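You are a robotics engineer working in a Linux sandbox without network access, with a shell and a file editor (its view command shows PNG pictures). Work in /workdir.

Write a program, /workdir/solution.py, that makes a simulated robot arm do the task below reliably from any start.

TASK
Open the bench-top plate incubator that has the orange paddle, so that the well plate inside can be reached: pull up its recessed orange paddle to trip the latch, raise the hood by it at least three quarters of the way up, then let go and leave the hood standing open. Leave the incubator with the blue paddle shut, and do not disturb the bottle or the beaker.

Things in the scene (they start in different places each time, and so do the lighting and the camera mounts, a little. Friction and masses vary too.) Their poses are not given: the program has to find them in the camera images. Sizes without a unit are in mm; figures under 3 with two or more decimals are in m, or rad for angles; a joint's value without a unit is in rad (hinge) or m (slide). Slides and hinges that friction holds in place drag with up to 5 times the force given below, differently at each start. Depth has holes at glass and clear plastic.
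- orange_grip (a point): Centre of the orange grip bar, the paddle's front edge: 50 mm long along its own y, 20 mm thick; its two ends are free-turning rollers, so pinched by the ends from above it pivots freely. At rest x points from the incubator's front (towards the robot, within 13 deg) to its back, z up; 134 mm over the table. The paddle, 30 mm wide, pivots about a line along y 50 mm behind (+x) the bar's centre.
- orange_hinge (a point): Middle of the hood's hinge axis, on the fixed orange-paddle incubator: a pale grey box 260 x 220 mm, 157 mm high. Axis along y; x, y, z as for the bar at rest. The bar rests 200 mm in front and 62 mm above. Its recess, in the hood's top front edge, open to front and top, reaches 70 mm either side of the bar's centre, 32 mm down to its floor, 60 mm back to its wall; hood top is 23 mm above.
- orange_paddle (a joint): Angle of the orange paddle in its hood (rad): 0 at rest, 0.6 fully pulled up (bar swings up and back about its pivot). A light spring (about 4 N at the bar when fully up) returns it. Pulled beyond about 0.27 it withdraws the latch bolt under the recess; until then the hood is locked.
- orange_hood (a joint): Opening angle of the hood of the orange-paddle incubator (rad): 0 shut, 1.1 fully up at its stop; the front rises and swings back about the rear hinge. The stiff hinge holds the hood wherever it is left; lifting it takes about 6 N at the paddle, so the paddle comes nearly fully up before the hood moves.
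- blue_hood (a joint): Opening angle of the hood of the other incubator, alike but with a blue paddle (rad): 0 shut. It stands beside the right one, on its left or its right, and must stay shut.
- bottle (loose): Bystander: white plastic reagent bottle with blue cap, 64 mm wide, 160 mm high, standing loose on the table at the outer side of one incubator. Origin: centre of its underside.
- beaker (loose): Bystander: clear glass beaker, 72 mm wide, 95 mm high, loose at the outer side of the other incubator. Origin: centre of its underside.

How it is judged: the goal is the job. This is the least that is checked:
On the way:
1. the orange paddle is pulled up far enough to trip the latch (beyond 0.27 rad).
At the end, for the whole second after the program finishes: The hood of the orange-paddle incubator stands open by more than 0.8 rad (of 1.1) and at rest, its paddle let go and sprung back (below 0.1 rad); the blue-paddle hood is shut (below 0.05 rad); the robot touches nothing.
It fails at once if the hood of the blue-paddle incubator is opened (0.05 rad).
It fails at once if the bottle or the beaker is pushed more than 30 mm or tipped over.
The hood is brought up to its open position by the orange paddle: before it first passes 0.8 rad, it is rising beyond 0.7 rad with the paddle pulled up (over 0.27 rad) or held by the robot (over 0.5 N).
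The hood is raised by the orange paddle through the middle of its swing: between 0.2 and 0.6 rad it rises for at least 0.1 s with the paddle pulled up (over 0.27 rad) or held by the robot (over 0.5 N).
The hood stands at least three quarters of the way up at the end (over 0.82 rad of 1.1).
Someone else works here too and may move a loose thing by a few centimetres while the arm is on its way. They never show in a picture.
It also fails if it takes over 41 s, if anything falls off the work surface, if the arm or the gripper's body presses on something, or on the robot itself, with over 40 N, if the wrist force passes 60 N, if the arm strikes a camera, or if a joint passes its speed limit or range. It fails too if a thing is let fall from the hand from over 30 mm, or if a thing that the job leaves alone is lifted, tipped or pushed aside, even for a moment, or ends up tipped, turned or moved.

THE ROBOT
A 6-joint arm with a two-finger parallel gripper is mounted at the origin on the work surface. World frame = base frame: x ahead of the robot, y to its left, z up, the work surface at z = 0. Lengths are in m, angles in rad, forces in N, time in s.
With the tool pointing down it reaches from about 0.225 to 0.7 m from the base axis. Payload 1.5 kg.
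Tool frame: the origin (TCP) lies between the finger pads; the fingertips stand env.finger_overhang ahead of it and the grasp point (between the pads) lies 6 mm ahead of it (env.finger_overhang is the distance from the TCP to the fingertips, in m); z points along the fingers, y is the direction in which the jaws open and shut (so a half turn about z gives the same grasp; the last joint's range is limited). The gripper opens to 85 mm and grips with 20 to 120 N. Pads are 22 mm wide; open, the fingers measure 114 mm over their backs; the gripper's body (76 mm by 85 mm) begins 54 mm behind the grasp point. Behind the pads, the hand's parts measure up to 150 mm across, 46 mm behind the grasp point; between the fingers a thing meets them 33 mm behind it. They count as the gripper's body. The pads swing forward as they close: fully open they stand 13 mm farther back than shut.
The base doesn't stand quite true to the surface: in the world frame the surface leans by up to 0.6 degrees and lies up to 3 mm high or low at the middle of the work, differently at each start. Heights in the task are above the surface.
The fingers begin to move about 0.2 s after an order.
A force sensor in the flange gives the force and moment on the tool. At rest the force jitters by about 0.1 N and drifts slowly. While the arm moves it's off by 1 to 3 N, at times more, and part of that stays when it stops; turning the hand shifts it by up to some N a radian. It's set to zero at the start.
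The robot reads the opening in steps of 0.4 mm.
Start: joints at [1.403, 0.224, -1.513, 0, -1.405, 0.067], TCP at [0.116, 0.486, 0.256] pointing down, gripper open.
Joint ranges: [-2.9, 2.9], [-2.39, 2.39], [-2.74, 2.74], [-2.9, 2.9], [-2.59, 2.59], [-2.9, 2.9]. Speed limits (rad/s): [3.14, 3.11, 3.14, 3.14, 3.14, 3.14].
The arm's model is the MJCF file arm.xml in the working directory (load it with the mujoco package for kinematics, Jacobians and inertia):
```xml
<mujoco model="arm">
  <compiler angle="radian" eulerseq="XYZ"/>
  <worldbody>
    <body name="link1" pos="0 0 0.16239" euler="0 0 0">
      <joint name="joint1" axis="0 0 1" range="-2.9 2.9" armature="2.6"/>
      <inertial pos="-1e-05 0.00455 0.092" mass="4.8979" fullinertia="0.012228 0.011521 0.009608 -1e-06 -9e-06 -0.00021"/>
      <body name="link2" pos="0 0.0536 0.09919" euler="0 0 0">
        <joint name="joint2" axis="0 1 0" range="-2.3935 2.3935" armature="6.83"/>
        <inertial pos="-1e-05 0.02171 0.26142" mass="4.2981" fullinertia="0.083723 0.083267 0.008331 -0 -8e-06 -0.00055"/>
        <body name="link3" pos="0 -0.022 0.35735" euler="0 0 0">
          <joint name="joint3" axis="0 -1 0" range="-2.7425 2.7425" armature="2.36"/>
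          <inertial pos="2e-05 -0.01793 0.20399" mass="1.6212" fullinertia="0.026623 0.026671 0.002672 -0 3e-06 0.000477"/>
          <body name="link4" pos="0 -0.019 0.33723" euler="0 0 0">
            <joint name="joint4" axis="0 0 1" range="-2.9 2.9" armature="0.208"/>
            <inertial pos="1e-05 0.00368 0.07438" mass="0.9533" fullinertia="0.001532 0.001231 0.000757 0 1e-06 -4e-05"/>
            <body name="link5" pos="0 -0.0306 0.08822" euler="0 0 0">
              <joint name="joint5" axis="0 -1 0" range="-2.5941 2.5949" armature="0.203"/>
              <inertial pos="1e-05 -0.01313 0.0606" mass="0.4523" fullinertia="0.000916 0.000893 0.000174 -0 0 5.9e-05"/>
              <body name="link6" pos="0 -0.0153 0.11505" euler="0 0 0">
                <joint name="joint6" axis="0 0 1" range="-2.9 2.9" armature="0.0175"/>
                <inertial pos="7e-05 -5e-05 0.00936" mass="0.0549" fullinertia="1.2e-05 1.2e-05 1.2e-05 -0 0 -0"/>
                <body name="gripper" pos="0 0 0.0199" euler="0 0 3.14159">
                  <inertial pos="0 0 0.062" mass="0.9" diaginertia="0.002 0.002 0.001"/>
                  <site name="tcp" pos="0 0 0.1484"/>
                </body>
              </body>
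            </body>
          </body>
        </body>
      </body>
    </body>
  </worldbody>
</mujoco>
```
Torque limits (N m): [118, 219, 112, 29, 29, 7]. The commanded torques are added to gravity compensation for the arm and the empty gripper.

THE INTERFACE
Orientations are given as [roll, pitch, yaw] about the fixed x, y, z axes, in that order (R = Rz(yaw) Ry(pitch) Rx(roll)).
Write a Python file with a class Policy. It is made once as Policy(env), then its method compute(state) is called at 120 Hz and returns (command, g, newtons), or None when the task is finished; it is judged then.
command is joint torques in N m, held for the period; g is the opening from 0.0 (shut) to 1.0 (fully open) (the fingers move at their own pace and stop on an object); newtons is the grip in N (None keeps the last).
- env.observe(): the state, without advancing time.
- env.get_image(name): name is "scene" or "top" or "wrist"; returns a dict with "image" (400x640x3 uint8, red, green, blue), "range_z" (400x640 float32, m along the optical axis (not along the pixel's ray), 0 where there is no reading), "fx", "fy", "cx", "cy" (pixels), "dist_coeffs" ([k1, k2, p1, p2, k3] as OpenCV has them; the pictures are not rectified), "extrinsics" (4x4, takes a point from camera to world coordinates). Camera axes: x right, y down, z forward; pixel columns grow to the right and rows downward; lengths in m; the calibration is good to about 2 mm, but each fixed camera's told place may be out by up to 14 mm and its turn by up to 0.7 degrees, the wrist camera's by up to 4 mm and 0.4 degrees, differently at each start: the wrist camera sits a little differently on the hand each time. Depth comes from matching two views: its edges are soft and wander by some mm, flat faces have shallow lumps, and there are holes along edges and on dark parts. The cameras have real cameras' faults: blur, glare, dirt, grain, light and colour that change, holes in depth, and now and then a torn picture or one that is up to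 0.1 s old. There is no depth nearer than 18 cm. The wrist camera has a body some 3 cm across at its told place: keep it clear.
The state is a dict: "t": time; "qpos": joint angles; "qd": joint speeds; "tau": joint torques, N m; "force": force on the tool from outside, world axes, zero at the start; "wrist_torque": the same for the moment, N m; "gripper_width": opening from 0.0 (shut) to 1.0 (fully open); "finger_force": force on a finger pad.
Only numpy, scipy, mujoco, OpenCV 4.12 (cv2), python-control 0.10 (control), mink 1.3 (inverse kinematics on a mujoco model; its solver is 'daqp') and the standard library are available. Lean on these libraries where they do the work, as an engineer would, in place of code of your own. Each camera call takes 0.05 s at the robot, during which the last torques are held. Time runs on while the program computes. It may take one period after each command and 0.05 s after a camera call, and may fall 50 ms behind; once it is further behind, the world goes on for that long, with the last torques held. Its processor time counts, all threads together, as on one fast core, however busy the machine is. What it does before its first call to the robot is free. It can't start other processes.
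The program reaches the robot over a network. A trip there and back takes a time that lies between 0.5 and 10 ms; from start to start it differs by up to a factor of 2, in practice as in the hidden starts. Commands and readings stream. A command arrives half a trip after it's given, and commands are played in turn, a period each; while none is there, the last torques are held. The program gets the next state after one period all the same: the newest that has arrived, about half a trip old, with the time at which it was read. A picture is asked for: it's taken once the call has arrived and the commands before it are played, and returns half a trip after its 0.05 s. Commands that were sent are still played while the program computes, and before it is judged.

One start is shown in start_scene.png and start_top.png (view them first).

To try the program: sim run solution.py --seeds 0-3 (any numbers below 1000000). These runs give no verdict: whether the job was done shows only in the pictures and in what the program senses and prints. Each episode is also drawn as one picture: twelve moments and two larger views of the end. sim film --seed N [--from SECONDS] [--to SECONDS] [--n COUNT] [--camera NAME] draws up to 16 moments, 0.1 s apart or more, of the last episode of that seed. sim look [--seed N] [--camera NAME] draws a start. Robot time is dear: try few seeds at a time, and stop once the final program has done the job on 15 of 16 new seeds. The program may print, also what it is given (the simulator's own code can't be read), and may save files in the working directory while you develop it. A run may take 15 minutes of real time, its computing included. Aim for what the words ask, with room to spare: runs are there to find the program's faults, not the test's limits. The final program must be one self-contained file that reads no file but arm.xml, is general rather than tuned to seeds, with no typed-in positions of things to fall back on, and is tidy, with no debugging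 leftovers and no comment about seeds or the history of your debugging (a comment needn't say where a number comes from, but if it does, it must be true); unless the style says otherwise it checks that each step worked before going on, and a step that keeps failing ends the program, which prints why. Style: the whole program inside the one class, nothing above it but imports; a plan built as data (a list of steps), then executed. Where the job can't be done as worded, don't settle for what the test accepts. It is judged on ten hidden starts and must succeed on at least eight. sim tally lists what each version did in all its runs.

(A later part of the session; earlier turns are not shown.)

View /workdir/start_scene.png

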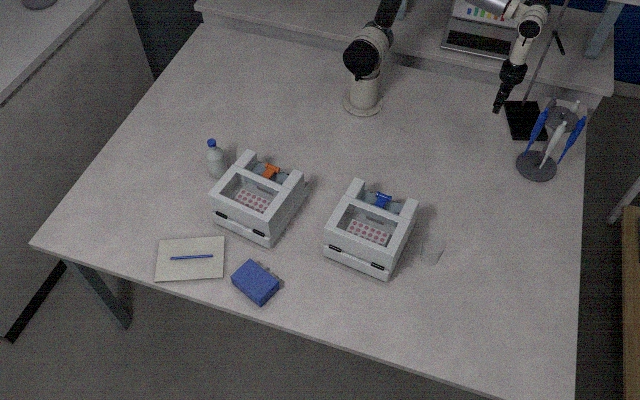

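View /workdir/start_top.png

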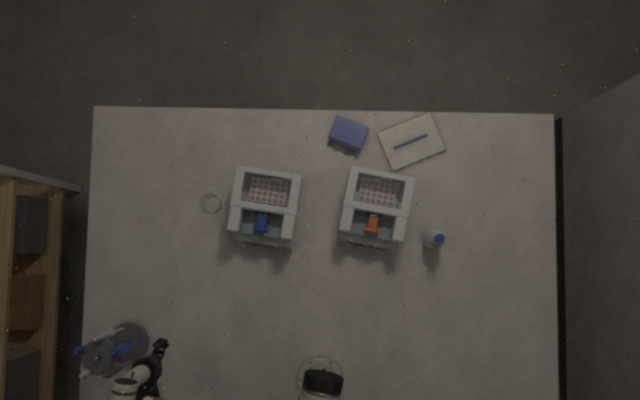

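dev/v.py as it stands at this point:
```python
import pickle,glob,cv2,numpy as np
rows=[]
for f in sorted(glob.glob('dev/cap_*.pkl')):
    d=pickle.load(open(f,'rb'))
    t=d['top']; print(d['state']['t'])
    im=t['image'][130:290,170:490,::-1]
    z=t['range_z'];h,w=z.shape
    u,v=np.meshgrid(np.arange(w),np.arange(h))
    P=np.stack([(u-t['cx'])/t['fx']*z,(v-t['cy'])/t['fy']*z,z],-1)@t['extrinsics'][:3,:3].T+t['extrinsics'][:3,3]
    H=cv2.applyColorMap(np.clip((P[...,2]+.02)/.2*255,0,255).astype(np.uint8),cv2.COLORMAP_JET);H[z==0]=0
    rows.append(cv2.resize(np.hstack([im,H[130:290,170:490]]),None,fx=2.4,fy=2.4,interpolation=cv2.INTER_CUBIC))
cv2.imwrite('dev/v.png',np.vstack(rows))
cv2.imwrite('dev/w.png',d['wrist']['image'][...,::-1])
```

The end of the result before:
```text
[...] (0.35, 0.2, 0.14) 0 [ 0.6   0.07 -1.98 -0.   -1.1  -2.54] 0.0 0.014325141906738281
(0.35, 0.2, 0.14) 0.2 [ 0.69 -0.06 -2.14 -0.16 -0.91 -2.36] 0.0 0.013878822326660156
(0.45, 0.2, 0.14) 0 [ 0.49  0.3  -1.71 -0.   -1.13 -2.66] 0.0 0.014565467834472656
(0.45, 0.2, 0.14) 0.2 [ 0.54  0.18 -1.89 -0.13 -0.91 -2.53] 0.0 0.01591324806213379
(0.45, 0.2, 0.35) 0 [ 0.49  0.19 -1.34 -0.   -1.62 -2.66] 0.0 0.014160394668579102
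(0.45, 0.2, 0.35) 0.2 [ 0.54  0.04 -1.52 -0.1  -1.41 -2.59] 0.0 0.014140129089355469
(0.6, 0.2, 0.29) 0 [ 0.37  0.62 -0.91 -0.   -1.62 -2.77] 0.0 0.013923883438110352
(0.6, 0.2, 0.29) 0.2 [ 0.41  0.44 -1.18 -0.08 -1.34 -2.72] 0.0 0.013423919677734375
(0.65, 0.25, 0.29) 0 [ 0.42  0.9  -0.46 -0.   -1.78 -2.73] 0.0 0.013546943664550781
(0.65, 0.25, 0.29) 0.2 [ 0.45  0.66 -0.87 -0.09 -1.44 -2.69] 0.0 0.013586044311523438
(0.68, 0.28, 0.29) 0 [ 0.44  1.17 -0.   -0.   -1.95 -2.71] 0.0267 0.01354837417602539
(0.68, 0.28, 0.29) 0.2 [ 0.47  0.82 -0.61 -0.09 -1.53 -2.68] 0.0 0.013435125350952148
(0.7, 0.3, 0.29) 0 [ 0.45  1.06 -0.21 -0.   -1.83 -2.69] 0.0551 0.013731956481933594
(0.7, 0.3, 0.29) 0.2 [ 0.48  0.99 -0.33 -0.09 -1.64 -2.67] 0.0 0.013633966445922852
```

```bash
cd /workdir; cat > dev/look.py <<'E'
import numpy as np, pickle, time, cv2, mujoco, mink
from scipy.spatial.transform import Rotation
class Policy:
    def __init__(s, env):
        s.env=env; s.m=mujoco.MjModel.from_xml_path('arm.xml'); s.d=mujoco.MjData(s.m)
        s.c=mink.Configuration(s.m); s.task=mink.FrameTask('tcp','site',1,.3)
        s.st=env.observe(); s.q=s.st['qpos'].copy(); s.v=np.zeros(6); s.a=np.zeros(6); s.I=np.zeros(6)
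        s.g=1.;s.log=[];s.pics=[];s.run=s.go()
    def ik(s,p,R):
        s.c.update(s.q); s.task.set_target(mink.SE3.from_rotation_and_translation(mink.SO3.from_matrix(R),p))
        for i in range(30): s.c.integrate_inplace(mink.solve_ik(s.c,[s.task],1,'daqp',1e-2),1)
        return s.c.q.copy()
    def move(s,q1,T):
        q0=s.q.copy();t0=s.st['t']
        while s.st['t']-t0<T+.5:
            u=min(1,(s.st['t']-t0)/T)
            s.q=q0+(q1-q0)*(10*u**3-15*u**4+6*u**5);s.v=(q1-q0)*30*u*u*(1-u)**2/T;s.a=(q1-q0)*60*u*(1-u)*(1-2*u)/T/T
            yield
    def go(s):
        t=s.env.get_image('top');z=t['range_z'];h,w=z.shape;s.pics.append(t)
        u,v=np.meshgrid(np.arange(w),np.arange(h))
        P=np.stack([(u-t['cx'])/t['fx']*z,(v-t['cy'])/t['fy']*z,z],-1)@t['extrinsics'][:3,:3].T+t['extrinsics'][:3,3]
        hsv=cv2.cvtColor(cv2.GaussianBlur(t['image'],(3,3),0),cv2.COLOR_RGB2HSV)
        m=((hsv[...,0]<22)&(hsv[...,1]>120)&(hsv[...,2]>40)&(z>0)&(P[...,2]>.08)&(P[...,2]<.2)).astype(np.uint8)
        k,l,st,c=cv2.connectedComponentsWithStats(m)
        p=np.median(P[l==1+np.argmax(st[1:,4])],0);print(p)
        yield
        R=Rotation.from_euler('y',-.3).as_matrix()@np.diag([1,-1,-1.])
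        q=s.ik(np.array([p[0]-.01,p[1],.29]),R)
        yield
        yield from s.move(q,3)
        for i in range(2):
            s.pics.append(s.env.get_image('wrist'))
            for j in range(10): yield
        s.g=.8
        yield from s.move(s.ik(np.array([p[0]-.04,p[1],.24]),R),1.2)
        s.pics.append(s.env.get_image('wrist'))
        yield
        pickle.dump((s.pics,s.log),open('dev/look_%d.pkl'%(p[1]*1e4),'wb'))
    def compute(s,st):
        s.st=st
        if next(s.run,0)==0: return None
        s.d.qpos[:]=st['qpos'];s.d.qvel[:]=s.v;s.m.opt.gravity[:]=0;mujoco.mj_forward(s.m,s.d)
        M=np.zeros((6,6));mujoco.mj_fullM(s.m,M,s.d.qM) if hasattr(s.d,'qM') and 0 else None
        e=s.q-st['qpos'];s.I+=e/120
        w=np.array([18,18,18,20,20,24.])
        acc=s.a+w*w*e+1.5*w*(s.v-st['qd'])+w**3*.15*s.I
        tau=np.zeros(6);mujoco.mj_mulM(s.m,s.d,tau,acc);tau+=s.d.qfrc_bias
        s.log.append(np.r_[st['t'],s.q,s.v,s.a,st['qpos'],st['qd'],tau,st['force'],st['gripper_width']])
        return tau,s.g,40
E
sim run dev/look.py --seeds 0-2; ls dev; python -c "import matplotlib"
```

```text
seed 0: ran (6.92 s)
  peaks (forces smoothed over 0.04 s; joint_speed as a share of its limit): {'wrist_N': 0.43, 'joint_speed': 0.19}
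  printed:
    [0.52892592 0.17977205 0.14141037]
seed 1: ran (6.91 s)
  peaks (forces smoothed over 0.04 s; joint_speed as a share of its limit): {'wrist_N': 0.55, 'joint_speed': 0.35}
  printed:
    [ 0.48863085 -0.16991475  0.12799983]
seed 2: ran (6.94 s)
  peaks (forces smoothed over 0.04 s; joint_speed as a share of its limit): {'wrist_N': 0.49, 'joint_speed': 0.18}
  printed:
    [0.50984464 0.17950821 0.1417307 ]
seed 0 drawn, picture: /workdir/pics/film_7_0.png
seed 1 drawn, picture: /workdir/pics/film_7_1.png
seed 2 drawn, picture: /workdir/pics/film_7_2.png
3 run
a.py
cap.py
cap_1799214115899.pkl
cap_1799214115900.pkl
cap_1799214115927.pkl
cap_1799214115969.pkl
look.py
look_-1699.pkl
look_1795.pkl
look_1797.pkl
v.png
v.py
w.png
```

```bash
cd /workdir; cat > dev/v2.py <<'E'
import pickle,glob,cv2,numpy as np
import matplotlib; matplotlib.use('Agg'); import matplotlib.pyplot as plt
rows=[]
for f in sorted(glob.glob('dev/look_*.pkl')):
    pics,log=pickle.load(open(f,'rb'))
    t=pics[1];z=t['range_z'];h,w=z.shape
    u,v=np.meshgrid(np.arange(w),np.arange(h))
    P=np.stack([(u-t['cx'])/t['fx']*z,(v-t['cy'])/t['fy']*z,z],-1)@t['extrinsics'][:3,:3].T+t['extrinsics'][:3,3]
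    H=cv2.applyColorMap(np.clip((P[...,2]-.06)/.12*255,0,255).astype(np.uint8),cv2.COLORMAP_JET);H[z==0]=0
    rows.append(np.hstack([t['image'][...,::-1],H,pics[3]['image'][...,::-1]]))
cv2.imwrite('dev/v.png',np.vstack(rows))
L=np.array(pickle.load(open('dev/look_-1699.pkl','rb'))[1])
fig,a=plt.subplots(6,3,figsize=(16,12))
for j in range(6):
    a[j,0].plot(L[:,0],L[:,1+j]-L[:,19+j]);a[j,1].plot(L[:,0],L[:,7+j],L[:,0],L[:,25+j]);a[j,2].plot(L[:,0],L[:,31+j])
plt.tight_layout();plt.savefig('dev/w.png')
E
python dev/v2.py
```

View /workdir/dev/v.png

View /workdir/dev/w.png

View /workdir/pics/film_7_1.png

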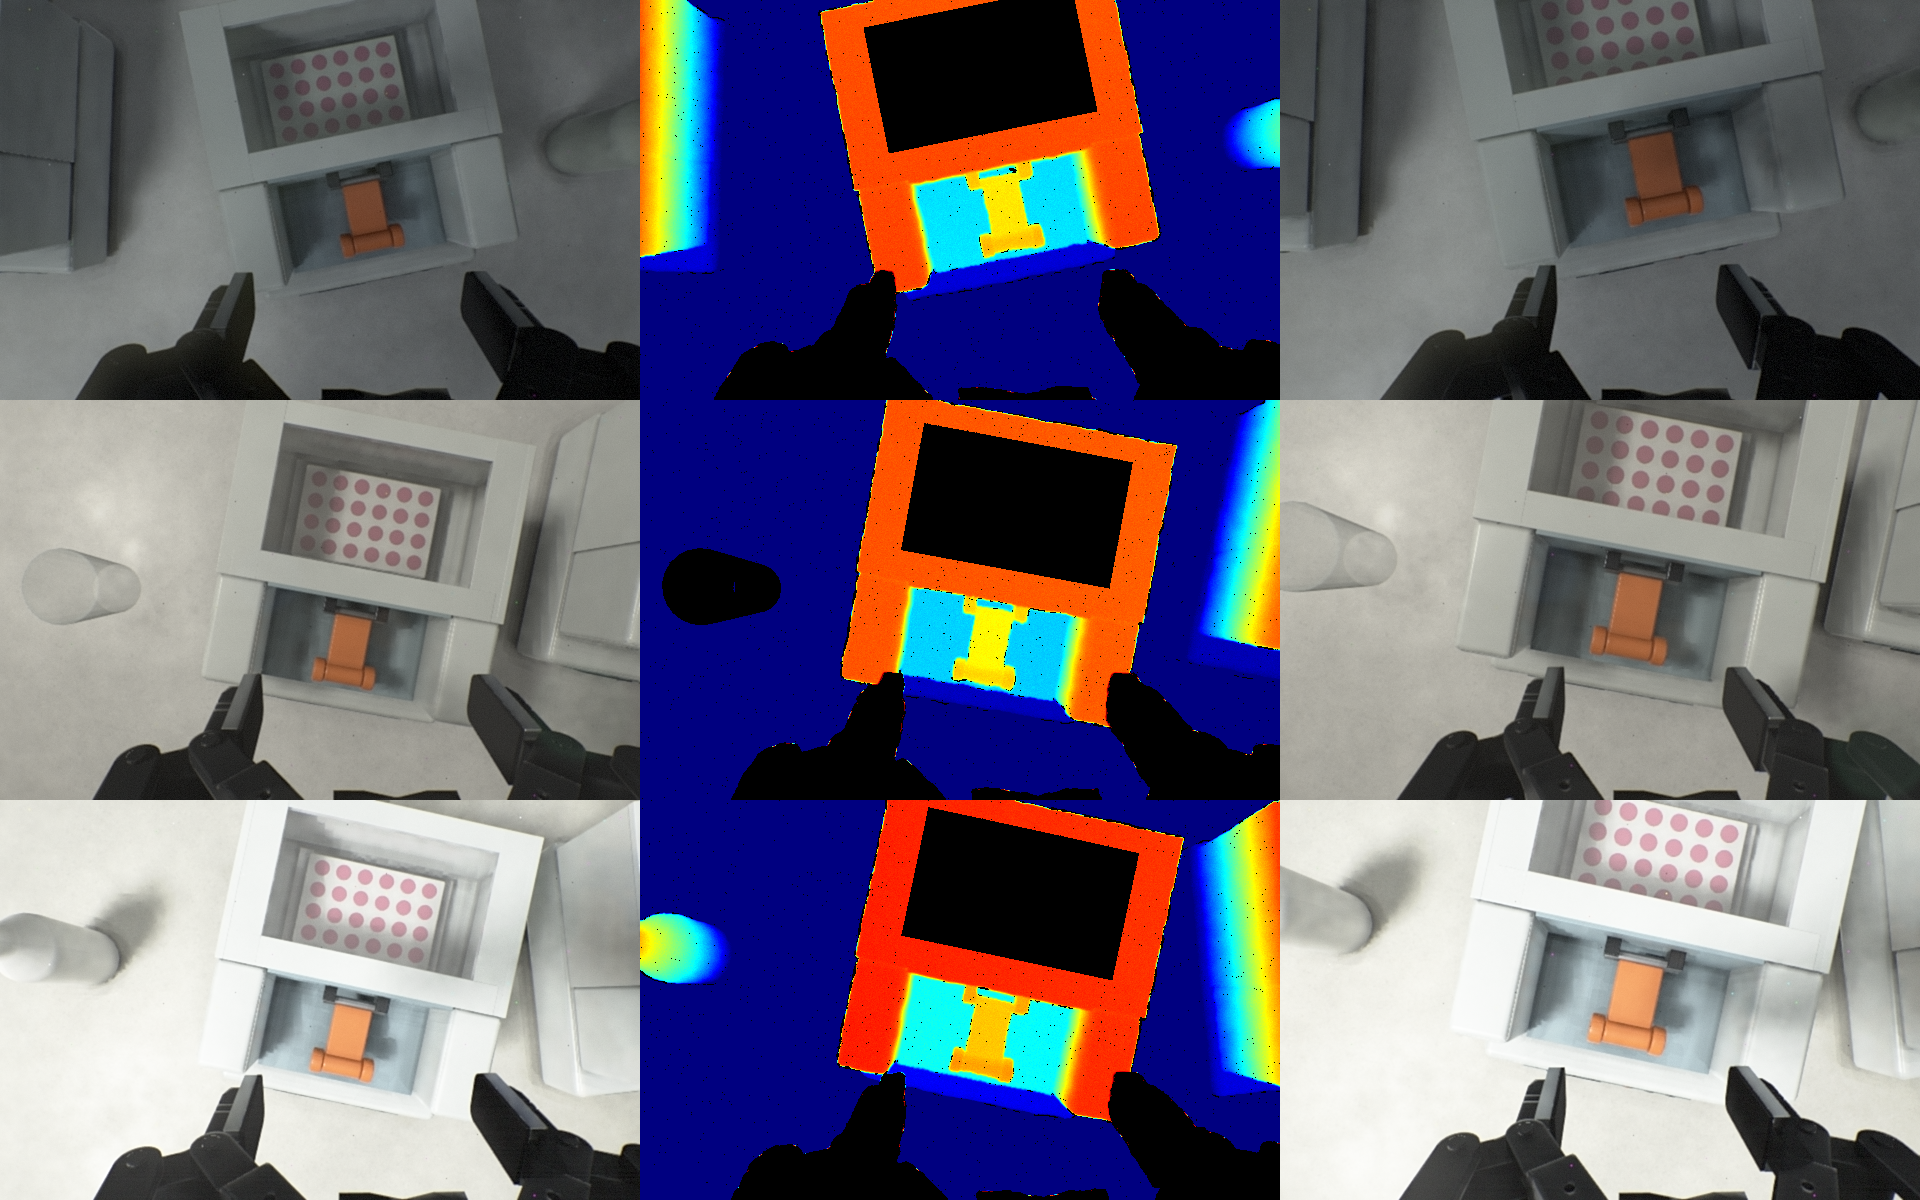

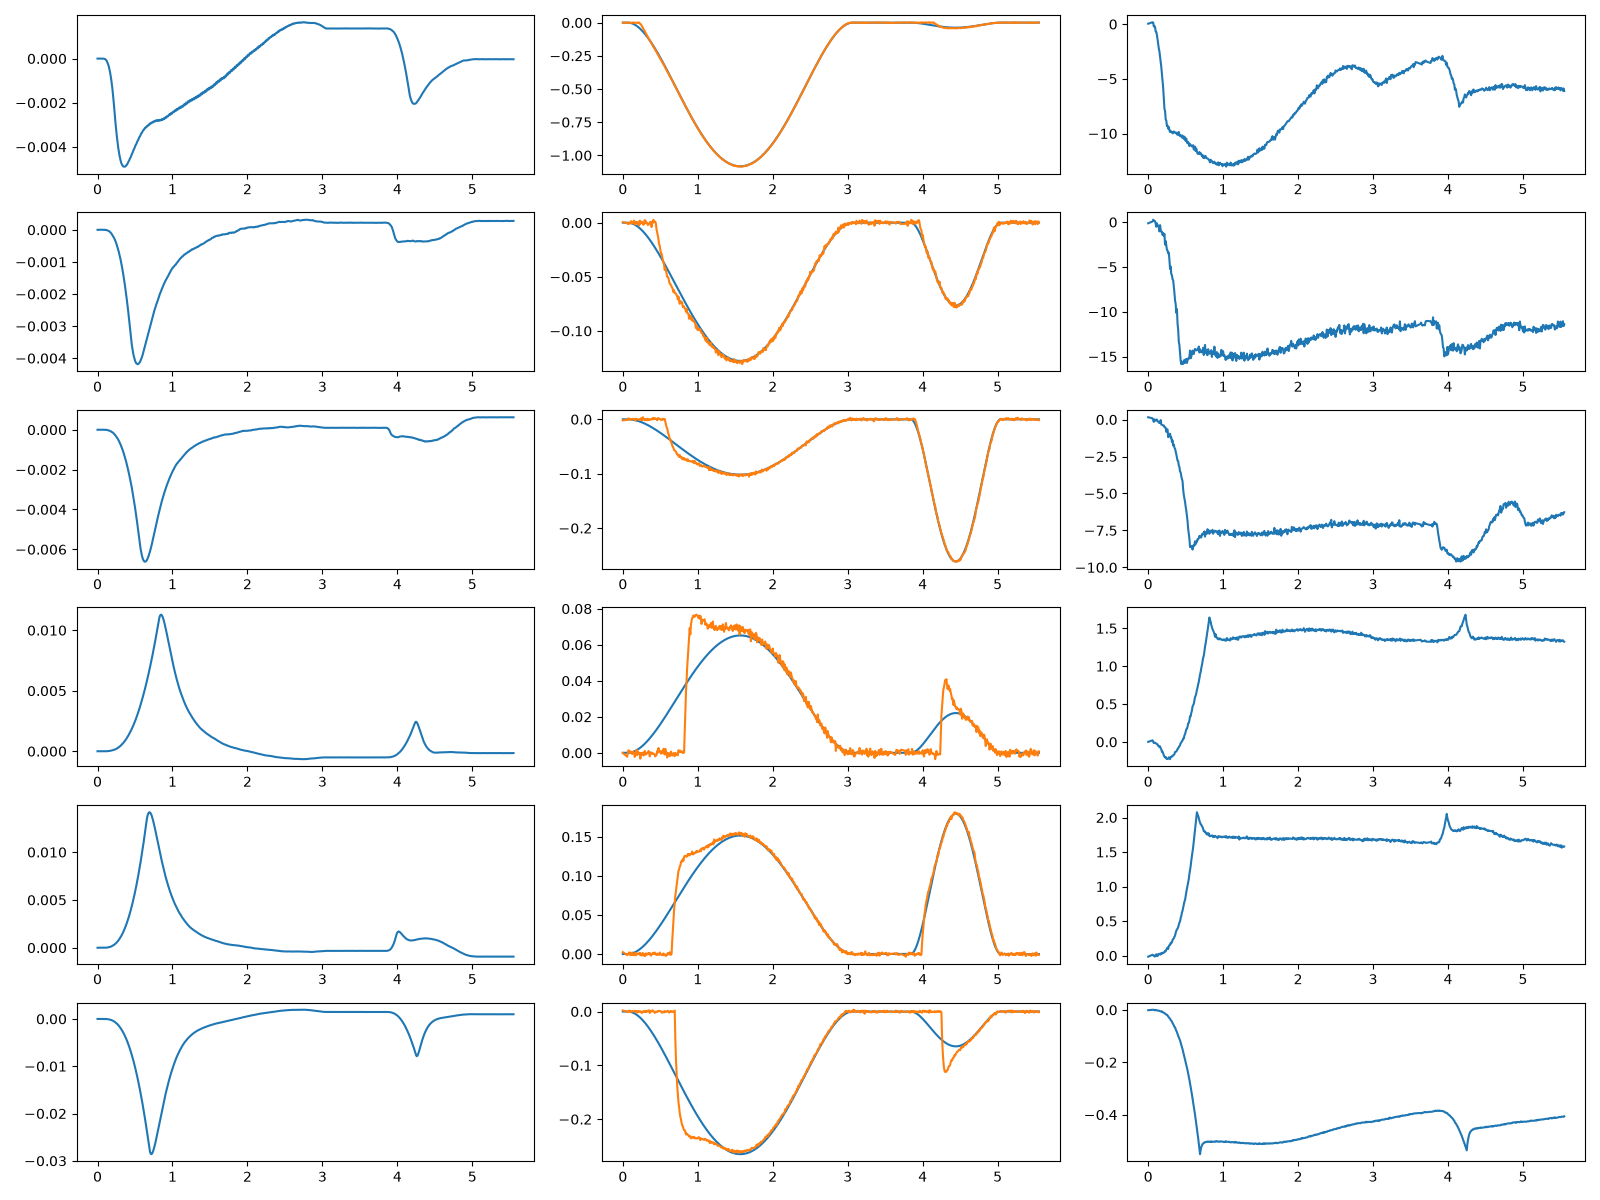

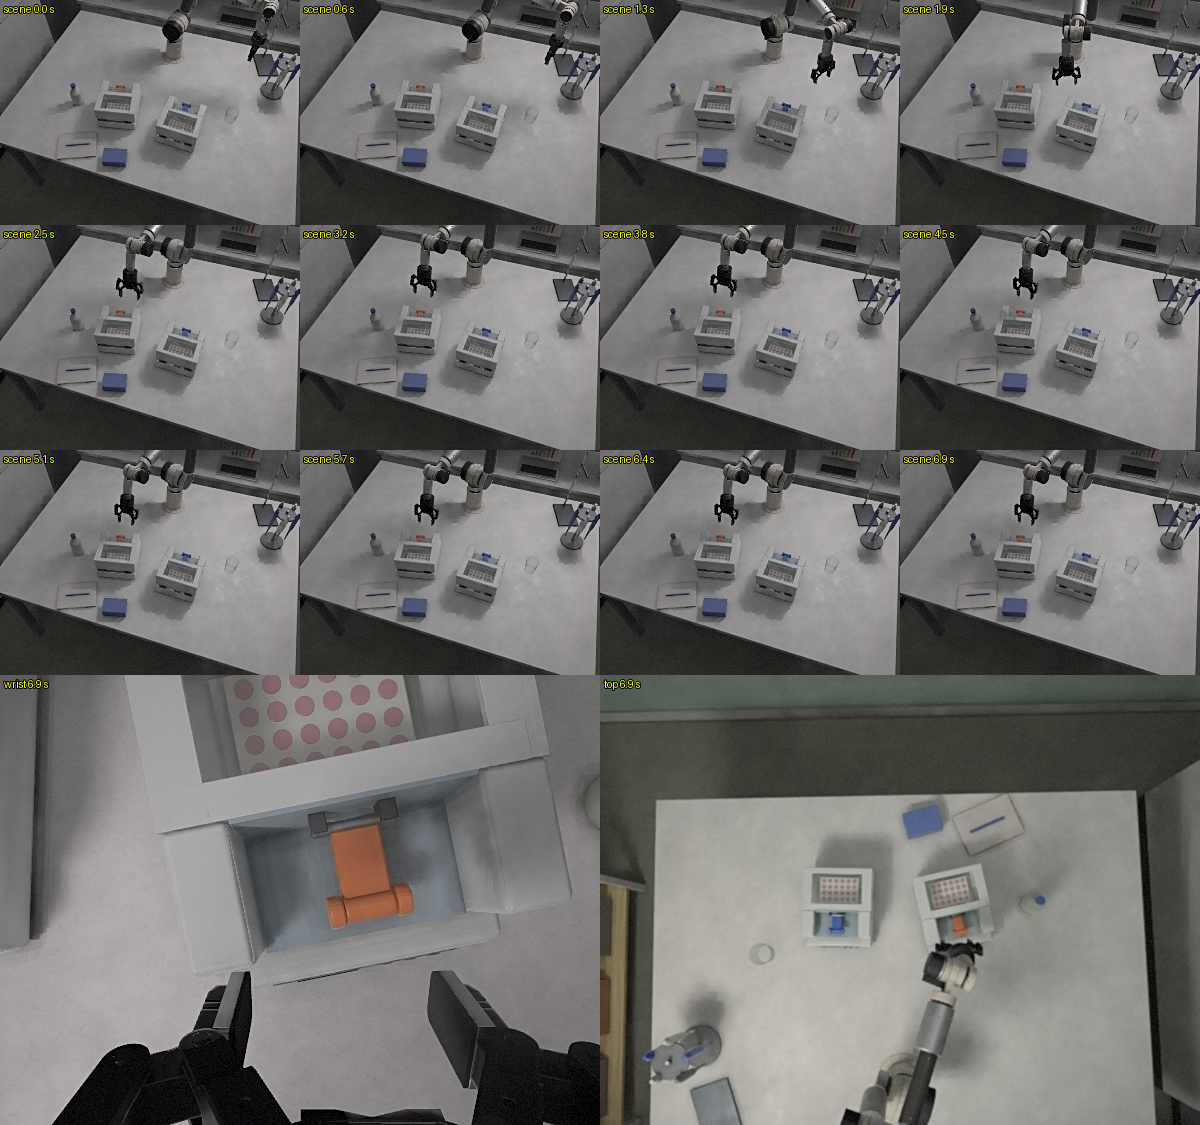

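```bash
cd /workdir; python - <<'E'
import pickle,glob,numpy as np
for f in sorted(glob.glob('dev/look_*.pkl')):
    L=np.array(pickle.load(open(f,'rb'))[1])
    print([round(float(np.median((L[:,31+j]*np.sign(L[:,25+j]))[abs(L[:,25+j])>.015])),2) for j in range(6)], np.unique(np.diff(L[:,0]).round(3),return_counts=True))
E
cat > solution.py <<'E'
import cv2
import mink
import mujoco
import numpy as np
from scipy.ndimage import gaussian_filter1d
from scipy.spatial.transform import Rotation


class Policy:
    """Opens the orange-paddle incubator by pinching the ends of its grip bar.

    Every step of the plan is a generator that yields once per control period
    and raises Failure when its check does not hold. Lengths are in m, angles
    in rad, forces in N. The incubator frame has its origin at the centre of
    the resting bar, x towards the back and z up.
    """

    class Failure(Exception):
        """A step did not do what it should."""

    DT = 1 / 120
    TIME_LIMIT = 39.0
    MAX_FAILURES = 3

    # Incubator.
    HINGE = np.array([0.200, 0.0, -0.062])
    PIVOT = np.array([0.050, 0.0, 0.0])
    BAR_HEIGHT = 0.134
    BAR_LENGTH = 0.050
    BAR_RADIUS = 0.010
    TOP_ABOVE_BAR = 0.023
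    PADDLE_UP = 0.6
    PADDLE_UNLATCHED = 0.4
    PADDLE_EASED = 0.08
    HOOD_GOAL = 1.0
    HOOD_ENOUGH = 0.9

    # Hand.
    JAW_SPAN = 0.085
    JAW_CLEAR = 0.9           # opening that clears both the bar and the recess
    GRIP_LIGHT = 20.0
    GRIP_FIRM = 90.0
    BAR_AHEAD_OF_TCP = 0.004
    STANDOFF = 0.10           # keeps the bar beyond the wrist camera's least range
    LOOK_HEIGHT = 0.155
    LOOK_TILT = 0.3           # makes the wrist camera look straight down

    # Control.
    BANDWIDTH = np.array([18.0, 18.0, 18.0, 20.0, 20.0, 24.0])
    FRICTION = np.array([5.5, 9.5, 5.5, 1.1, 1.3, 0.35])
    TORQUE_LIMIT = np.array([80.0, 120.0, 70.0, 20.0, 20.0, 4.0])
    YIELD_DAMPING = 900.0     # N s/m
    YIELD_DEADBAND = 2.0
    TOUCH_FORCE = 15.0
    PULL_FORCE = 48.0

    def __init__(self, env):
        self.env = env
        self.model = mujoco.MjModel.from_xml_path("arm.xml")
        self.model.opt.gravity[:] = 0.0  # the robot compensates gravity itself
        self.data = mujoco.MjData(self.model)
        self.ik = mink.Configuration(self.model)
        self.ik_task = mink.FrameTask("tcp", "site", position_cost=1.0, orientation_cost=0.3)
        self.ik_limits = [mink.ConfigurationLimit(self.model)]

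        self.state = env.observe()
        self.q_ref = self.state["qpos"].copy()
        self.q_last = self.q_ref.copy()
        self.v_ref = np.zeros(6)
        self.integral = np.zeros(6)
        self.force = np.zeros(3)
        self.force_zero = np.zeros(3)
        self.opening, self.grip = 1.0, self.GRIP_LIGHT

        self.rough_paddle = None   # world position seen by a fixed camera
        self.origin = None         # incubator frame in the world
        self.heading = None
        self.hood = 0.0
        self.paddle = 0.0
        self.shift = np.zeros(3)   # how far the hand has yielded from its planned path
        self.in_recess = False

        # (name, action, step to resume from if it fails)
        self.plan = [
            ("find paddle", self.find_paddle, "find paddle"),
            ("move over incubator", self.move_over_incubator, "move over incubator"),
            ("measure incubator", self.measure_incubator, "find paddle"),
            ("reach for bar", self.reach_for_bar, "reach for bar"),
            ("pinch bar", self.pinch_bar, "reach for bar"),
            ("trip latch", self.trip_latch, "reach for bar"),
            ("raise hood", self.raise_hood, "reach for bar"),
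            ("ease paddle back", self.ease_paddle_back, "let go"),
            ("let go", self.let_go, "let go"),
            ("check hood", self.check_hood, "reach for bar"),
        ]
        self.program = self.execute()

    # ------------------------------------------------------------ execution

    def compute(self, state):
        self.state = state
        self.force += 0.3 * (state["force"] - self.force_zero - self.force)
        if state["t"] > self.TIME_LIMIT:
            print("Stopped: out of time.")
            return None
        try:
            next(self.program)
        except StopIteration:
            return None
        return self.torques(), self.opening, self.grip

    def execute(self):
        names = [name for name, _, _ in self.plan]
        index, failures = 0, 0
        while index < len(self.plan):
            name, action, resume = self.plan[index]
            try:
                yield from action()
                index += 1
            except self.Failure as why:
                print(f"Step '{name}' failed: {why}.")
                failures += 1
                try:
                    yield from self.recover()
                except self.Failure as why:
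                    print(f"Stopped: could not recover, {why}.")
                    return
                if failures >= self.MAX_FAILURES:
                    print("Stopped: too many failures.")
                    return
                index = names.index(resume)
        print(f"Done: the hood stands open at {self.hood:.2f} rad.")

    def recover(self):
        """Gets the hand out of the recess and finds out where the hood stands."""
        self.q_ref = self.state["qpos"].copy()
        self.q_last = self.q_ref.copy()
        self.v_ref[:] = 0.0
        self.integral[:] = 0.0
        if self.in_recess:
            yield from self.let_go()
            yield from self.measure_hood()
        else:
            yield from self.wait(0.3)

    def require(self, condition, complaint):
        if not condition:
            raise self.Failure(complaint)

    # ---------------------------------------------------------------- steps

    def find_paddle(self):
        for camera in ("top", "top", "scene"):
            try:
                self.rough_paddle = self.paddle_from_afar(self.env.get_image(camera))
                return
            except self.Failure:
                yield from self.wait(0.15)
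        raise self.Failure("no orange paddle in the fixed cameras' pictures")

    def move_over_incubator(self):
        position = np.array([*self.rough_paddle[:2], self.BAR_HEIGHT + self.LOOK_HEIGHT])
        position[0] -= 0.015
        yield from self.move_joints(position, self.tool_rotation(0.0, self.LOOK_TILT))

    def measure_incubator(self):
        pose = yield from self.observe(self.incubator_pose, [0.002, 0.002, 0.002, 0.02])
        self.origin, self.heading = pose[:3], pose[3]

    def reach_for_bar(self):
        self.opening, self.grip = self.JAW_CLEAR, self.GRIP_LIGHT
        self.paddle = 0.0
        self.shift = np.zeros(3)
        position, rotation = self.grasp_pose(self.hood, 0.0)
        above = position - 0.06 * rotation[:, 2]
        yield from self.move_joints(above, rotation)
        yield from self.zero_force()
        self.in_recess = True
        yield from self.move_line(position, rotation, 1.4, self.TOUCH_FORCE)
        yield from self.wait(0.2)
        self.require(np.linalg.norm(self.tcp()[0] - position) < 0.003, "the hand stopped short of the bar")

    def pinch_bar(self):
        """Closes gently while the hand centres itself on the bar, then grips firmly."""
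        yield from self.zero_force()
        position, rotation = self.grasp_pose(self.hood, 0.0)
        sideways = np.outer(rotation[:, 1], rotation[:, 1])
        squeezed = (self.BAR_LENGTH - 0.008) / self.JAW_SPAN
        for u in self.ramp(1.4):
            self.opening = self.JAW_CLEAR + u * (squeezed - self.JAW_CLEAR)
            yield from self.comply(position, rotation, sideways)
        self.opening = 0.0
        for u in self.ramp(0.9):
            self.grip = self.GRIP_LIGHT + u * (self.GRIP_FIRM - self.GRIP_LIGHT)
            yield from self.comply(position, rotation, np.eye(3))
        self.require_bar_held()

    def trip_latch(self):
        start = self.tcp()[0]
        yield from self.swing(self.hood, self.PADDLE_UP, 1.4)
        travel = np.linalg.norm(self.tcp()[0] - start)
        self.require(travel > self.PADDLE_UNLATCHED * self.PIVOT[0], "the paddle did not come up")

    def raise_hood(self):
        yield from self.swing(self.HOOD_GOAL, self.PADDLE_UP, 1.0 + 3.5 * abs(self.HOOD_GOAL - self.hood))
        position, _ = self.grasp_pose(self.hood, self.paddle)
        self.require(np.linalg.norm(self.tcp()[0] - position) < 0.02, "the hand strayed from the hood's arc")

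    def ease_paddle_back(self):
        yield from self.swing(self.hood, self.PADDLE_EASED, 1.3)

    def let_go(self):
        self.opening, self.grip = self.JAW_CLEAR, self.GRIP_LIGHT
        yield from self.wait(0.8)
        self.require(self.state["gripper_width"] > self.JAW_CLEAR - 0.1, "the fingers did not open")
        if self.in_recess:
            yield from self.zero_force()
            position, rotation = self.tcp()
            yield from self.move_line(position - self.STANDOFF * rotation[:, 2], rotation, 1.4, self.PULL_FORCE)
            self.in_recess = False

    def check_hood(self):
        yield from self.measure_hood()
        self.require(self.hood > self.HOOD_ENOUGH, f"the hood stands at only {self.hood:.2f} rad")

    def measure_hood(self):
        angle = yield from self.observe(self.hood_angle, [0.02])
        self.hood = max(0.0, angle[0])

    def require_bar_held(self):
        gap = self.state["gripper_width"] * self.JAW_SPAN
        self.require(abs(gap - self.BAR_LENGTH) < 0.006, f"the bar is not between the pads (gap {gap * 1000:.0f} mm)")

    # ------------------------------------------------------------- geometry

    @staticmethod
    def turn(axis, angle):
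        return Rotation.from_euler(axis, angle).as_matrix()

    def tool_rotation(self, heading, tilt):
        """Fingers down and leaning forward by tilt, jaws across, camera on the far side."""
        return self.turn("z", heading) @ self.turn("y", -tilt) @ np.diag([1.0, -1.0, -1.0])

    def bar_position(self, hood, paddle):
        in_hood = self.PIVOT - self.turn("y", paddle) @ self.PIVOT
        local = self.HINGE + self.turn("y", hood) @ (in_hood - self.HINGE)
        return self.origin + self.turn("z", self.heading) @ local

    def grasp_pose(self, hood, paddle):
        """The hand leans further as the hood rises, which keeps the bar within reach."""
        rotation = self.tool_rotation(self.heading, 0.2 + 0.2 * hood)
        return self.bar_position(hood, paddle) - self.BAR_AHEAD_OF_TCP * rotation[:, 2], rotation

    # ----------------------------------------------------------- perception

    def observe(self, estimate, tolerance):
        """Takes wrist pictures until two of them give the same estimate."""
        seen, complaint = [], "the wrist pictures disagree"
        for _ in range(6):
            yield from self.wait(0.2)
            try:
                value = estimate(self.env.get_image("wrist"))
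            except self.Failure as why:
                complaint = str(why)
                continue
            for earlier in seen:
                if np.all(np.abs(value - earlier) < tolerance):
                    return (value + earlier) / 2
            seen.append(value)
        raise self.Failure(complaint)

    @staticmethod
    def rays(picture, mask):
        """World directions of the masked pixels, scaled to unit depth."""
        pixels = np.argwhere(mask)[:, None, ::-1].astype(np.float64)
        matrix = np.array([[picture["fx"], 0, picture["cx"]], [0, picture["fy"], picture["cy"]], [0, 0, 1]])
        flat = cv2.undistortPoints(pixels, matrix, picture["dist_coeffs"])[:, 0]
        return np.c_[flat, np.ones(len(flat))] @ picture["extrinsics"][:3, :3].T

    def points(self, picture, mask):
        """World points of the masked pixels that have a depth reading."""
        mask = mask & (picture["range_z"] > 0)
        self.require(mask.sum() >= 10, "too few depth readings")
        return picture["extrinsics"][:3, 3] + self.rays(picture, mask) * picture["range_z"][mask][:, None]

    def on_level(self, picture, mask, height):
        """Where the masked pixels' rays meet a horizontal plane."""
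        eye, rays = picture["extrinsics"][:3, 3], self.rays(picture, mask)
        return eye + rays * ((height - eye[2]) / rays[:, 2:])

    @staticmethod
    def blobs(mask, least_area):
        """Connected parts of a mask, largest first."""
        _, labels, stats, _ = cv2.connectedComponentsWithStats(mask.astype(np.uint8))
        areas = stats[1:, cv2.CC_STAT_AREA]
        return [labels == i + 1 for i in np.argsort(-areas)[:8] if areas[i] >= least_area]

    def orange_blobs(self, picture, least_area):
        hsv = cv2.cvtColor(cv2.GaussianBlur(picture["image"], (3, 3), 0), cv2.COLOR_RGB2HSV)
        mask = cv2.inRange(hsv, (2, 95, 30), (24, 255, 255))
        return self.blobs(cv2.morphologyEx(mask, cv2.MORPH_CLOSE, np.ones((3, 3), np.uint8)), least_area)

    def paddle_from_afar(self, picture):
        """The largest orange patch of the paddle's size and height in front of the robot."""
        for blob in self.orange_blobs(picture, 30):
            points = self.on_level(picture, blob, self.BAR_HEIGHT)
            centre = np.median(points, axis=0)
            if centre[0] < 0.2 or np.linalg.norm(centre[:2]) > 0.75 or np.ptp(points, axis=0).max() > 0.11:
                continue
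            depth_points = self.points(picture, cv2.dilate(blob.astype(np.uint8), np.ones((5, 5))) > 0)
            if abs(np.median(depth_points[:, 2]) - self.BAR_HEIGHT) < 0.05:
                return centre
        raise self.Failure("no orange paddle in the picture")

    def paddle_close_up(self, picture):
        blobs = self.orange_blobs(picture, 600)
        self.require(blobs, "no orange paddle in the wrist picture")
        return blobs[0]

    def incubator_pose(self, picture):
        """[x, y, z, heading] of the shut incubator's frame from a wrist picture."""
        paddle = self.paddle_close_up(picture)
        top, heading = self.hood_top(picture, np.median(self.points(picture, paddle), axis=0))
        height = top - self.TOP_ABOVE_BAR
        self.require(abs(height - self.BAR_HEIGHT) < 0.015, "the hood's top is at an unlikely height")

        axes = self.turn("z", heading)
        outline = self.on_level(picture, paddle, height) @ axes
        front = np.percentile(outline[:, 0], 1.5)
        bar = outline[outline[:, 0] < front + 2 * self.BAR_RADIUS]
        right, left = np.percentile(bar[:, 1], [1, 99])
        self.require(abs(left - right - self.BAR_LENGTH) < 0.006, "the orange patch is not the bar's length")
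        return np.array([*axes @ [front + self.BAR_RADIUS, (left + right) / 2, height], heading])

    def hood_top(self, picture, paddle):
        """Height of the hood's top face, and the heading along which its edges line up."""
        valid = picture["range_z"] > 0
        cloud = np.full((*valid.shape, 3), np.inf)
        cloud[valid] = self.points(picture, valid)
        near = np.linalg.norm(cloud[..., :2] - paddle[:2], axis=2) < 0.13
        raised = near & (cloud[..., 2] > paddle[2] + 0.01) & (cloud[..., 2] < paddle[2] + 0.04)
        self.require(raised.sum() > 2000, "the hood's top is not in view")
        top = np.median(cloud[raised][:, 2])

        level = cv2.medianBlur((np.abs(cloud[..., 2] - top) < 0.008).astype(np.uint8), 5)
        faces = [blob for blob in self.blobs(level, 1000) if (blob & raised).sum() > 500]
        self.require(faces, "the hood's top is not in view")
        face = np.any(faces, axis=0).astype(np.uint8)
        edges = self.on_level(picture, face > cv2.erode(face, np.ones((3, 3))), top)[:, :2] - paddle[:2]

        def sharpness(heading):
            millimetres = np.round(1000 * edges @ self.turn("z", heading)[:2, :2]).astype(int)
            return sum(np.sum(gaussian_filter1d(np.bincount(c - c.min()).astype(float), 1.0, mode="constant") ** 2)
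                       for c in millimetres.T)

        coarse = max(np.arange(-0.6, 0.61, 0.02), key=sharpness)
        return top, max(coarse + np.arange(-0.02, 0.021, 0.002), key=sharpness)

    def hood_angle(self, picture):
        """[angle] of the hood from where the released bar stands about the hinge."""
        points = self.points(picture, self.paddle_close_up(picture))
        axes = self.turn("z", self.heading)
        radius = np.linalg.norm(((points - self.origin) @ axes - self.HINGE)[:, ::2], axis=1)
        on_bar = np.abs(radius - np.linalg.norm(self.HINGE)) < 1.5 * self.BAR_RADIUS
        self.require(on_bar.sum() > 200, "the bar is not on its arc")
        surface = np.median(points[on_bar], axis=0)
        sight = surface - picture["extrinsics"][:3, 3]
        centre = surface + 0.8 * self.BAR_RADIUS * sight / np.linalg.norm(sight)
        x, _, z = (centre - self.origin) @ axes - self.HINGE
        return np.array([np.arctan2(z, -x) - np.arctan2(-self.HINGE[2], self.HINGE[0])])

    # --------------------------------------------------------------- motion

    def ramp(self, seconds):
        """Minimum-jerk progress from 0 to 1, one value per period."""
        u = np.linspace(0.0, 1.0, round(seconds / self.DT) + 1)[1:]
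        return u ** 3 * (10 - 15 * u + 6 * u ** 2)

    def wait(self, seconds):
        for _ in range(round(seconds / self.DT)):
            yield

    def zero_force(self):
        readings = []
        for _ in self.wait(0.15):
            readings.append(self.state["force"])
            yield
        self.force_zero = np.mean(readings, axis=0)
        self.force = np.zeros(3)

    def require_force_below(self, limit):
        force = np.linalg.norm(self.force)
        self.require(force < limit, f"the hand met {force:.0f} N")

    def tcp(self, q=None):
        """Position and rotation of the tool at q, by default at the measured joint angles."""
        self.ik.update(self.state["qpos"] if q is None else q)
        pose = self.ik.get_transform_frame_to_world("tcp", "site").as_matrix()
        return pose[:3, 3], pose[:3, :3]

    def solve(self, position, rotation, iterations):
        """Joint angles for a tool pose, starting from the present reference."""
        self.ik.update(self.q_ref)
        self.ik_task.set_target(mink.SE3.from_rotation_and_translation(mink.SO3.from_matrix(rotation), position))
        for _ in range(iterations):
            step = mink.solve_ik(self.ik, [self.ik_task], 1.0, "daqp", damping=1e-3, limits=self.ik_limits)
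            self.ik.integrate_inplace(step, 1.0)
        self.require(np.linalg.norm(self.ik_task.compute_error(self.ik)) < 0.005, "the pose is out of reach")
        return self.ik.q.copy()

    def move_joints(self, position, rotation):
        start, goal = self.q_ref.copy(), self.solve(position, rotation, 40)
        for u in self.ramp(1.0 + 1.1 * np.abs(goal - start).max()):
            self.q_ref = start + u * (goal - start)
            self.require_force_below(self.PULL_FORCE)
            yield
        yield from self.wait(0.2)
        self.require(np.linalg.norm(self.tcp()[0] - position) < 0.01, "the arm did not arrive")

    def move_line(self, position, rotation, seconds, force_limit):
        start, _ = self.tcp(self.q_ref)
        for u in self.ramp(seconds):
            self.q_ref = self.solve(start + u * (position - start), rotation, 2)
            self.require_force_below(force_limit)
            yield

    def comply(self, position, rotation, directions):
        """One period at a pose, giving way to the force within the given projection."""
        force = directions @ self.force
        size = np.linalg.norm(force)
        if size > self.YIELD_DEADBAND:
            self.shift += force * (1 - self.YIELD_DEADBAND / size) * self.DT / self.YIELD_DAMPING
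        self.q_ref = self.solve(position + self.shift, rotation, 2)
        self.require_force_below(self.PULL_FORCE)
        yield

    def swing(self, hood, paddle, seconds):
        """Carries the bar to new hood and paddle angles, giving way across its arc."""
        start = np.array([self.hood, self.paddle])
        change = np.array([hood, paddle]) - start
        for u in self.ramp(seconds):
            angles = start + u * change
            along = self.bar_position(*angles + 0.001 * change) - self.bar_position(*angles)
            across = np.eye(3) - np.outer(along, along) / (along @ along)
            self.hood, self.paddle = angles
            self.require_bar_held()
            yield from self.comply(*self.grasp_pose(*angles), across)

    def torques(self):
        """Computed-torque PID on the joint reference, with friction feed-forward."""
        q, qd, w = self.state["qpos"], self.state["qd"], self.BANDWIDTH
        change = 0.5 * ((self.q_ref - self.q_last) / self.DT - self.v_ref)
        self.v_ref += change
        self.q_last = self.q_ref.copy()
        error = self.q_ref - q
        self.integral = np.clip(self.integral + error * self.DT, -0.05, 0.05)

        self.data.qpos[:], self.data.qvel[:] = q, self.v_ref
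        self.data.qacc[:] = (np.clip(change / self.DT, -4.0, 4.0) + w ** 2 * error
                             + 1.5 * w * (self.v_ref - qd) + 0.15 * w ** 3 * self.integral)
        mujoco.mj_inverse(self.model, self.data)
        torque = self.data.qfrc_inverse + self.FRICTION * np.tanh(self.v_ref / 0.015)
        return np.clip(torque, -self.TORQUE_LIMIT, self.TORQUE_LIMIT)
E
cat > dev/off.py <<'E'
import sys,pickle,glob,numpy as np,time;sys.path.insert(0,'.')
from solution import Policy
np.set_printoptions(precision=4,suppress=True)
class E:
    def observe(s): return {'qpos':np.zeros(6)}
P=Policy(E())
for f in sorted(glob.glob('dev/cap_*.pkl')):
    d=pickle.load(open(f,'rb'));print(P.paddle_from_afar(d['top']),P.paddle_from_afar(d['scene']))
for f in sorted(glob.glob('dev/look_*.pkl')):
    pics,_=pickle.load(open(f,'rb'))
    for p in pics[1:]:
        t=time.process_time();r=P.incubator_pose(p);t=time.process_time()-t;P.origin,P.heading=r[:3],r[3]
        o=P.on_level(p,P.paddle_close_up(p),r[2]);o=(o-r[:3])@P.turn('z',r[3]);ro=o[(abs(o[:,1])>.019)]
        print(f,r,P.hood_angle(p),round(t,3),np.percentile(ro[:,0],[1,99]),np.percentile(o[:,1],[1,99]))
E
python dev/off.py
```

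```text
[8.5, 14.0, 7.58, 1.44, 1.7, 0.49] (array([0.008, 0.058, 0.067]), array([644,   2,   1]))
[7.42, 13.56, 7.4, 1.42, 1.76, 0.49] (array([0.008, 0.067, 0.075]), array([643,   2,   1]))
[7.46, 13.29, 7.3, 1.42, 1.76, 0.49] (array([0.008, 0.058, 0.067]), array([644,   2,   1]))
[ 0.4823 -0.1962  0.134 ] [ 0.4873 -0.1816  0.134 ]
[0.5101 0.1809 0.134 ] [0.4925 0.1943 0.134 ]
[ 0.4886 -0.1678  0.134 ] [ 0.5098 -0.1866  0.134 ]
[0.529 0.18  0.134] [0.4927 0.1832 0.134 ]
dev/look_-1699.pkl [ 0.4848 -0.1936  0.1336  0.2   ] [-0.0055] 0.141 [-0.0114  0.0064] [-0.0236  0.0237]
dev/look_-1699.pkl [ 0.4848 -0.1936  0.1336  0.2   ] [-0.0051] 0.161 [-0.0113  0.0063] [-0.0236  0.0238]
dev/look_-1699.pkl [ 0.485  -0.1939  0.1335  0.202 ] [-0.0042] 0.176 [-0.0114  0.0064] [-0.0239  0.0241]
dev/look_1795.pkl [ 0.4784  0.1782  0.1318 -0.18  ] [-0.0095] 0.193 [-0.0114  0.0068] [-0.0241  0.0243]
dev/look_1795.pkl [ 0.4783  0.1783  0.1318 -0.182 ] [-0.0083] 0.175 [-0.0114  0.0069] [-0.0241  0.0242]
dev/look_1795.pkl [ 0.4785  0.1782  0.1319 -0.192 ] [-0.0074] 0.161 [-0.0114  0.0068] [-0.0243  0.0244]
dev/look_1797.pkl [ 0.5061  0.1803  0.1376 -0.208 ] [-0.0059] 0.162 [-0.0113  0.006 ] [-0.0234  0.0234]
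dev/look_1797.pkl [ 0.5061  0.1803  0.1376 -0.208 ] [-0.0057] 0.162 [-0.0113  0.0059] [-0.0234  0.0234]
dev/look_1797.pkl [ 0.5061  0.18    0.1375 -0.214 ] [-0.0061] 0.173 [-0.0114  0.0062] [-0.0236  0.0237]
```

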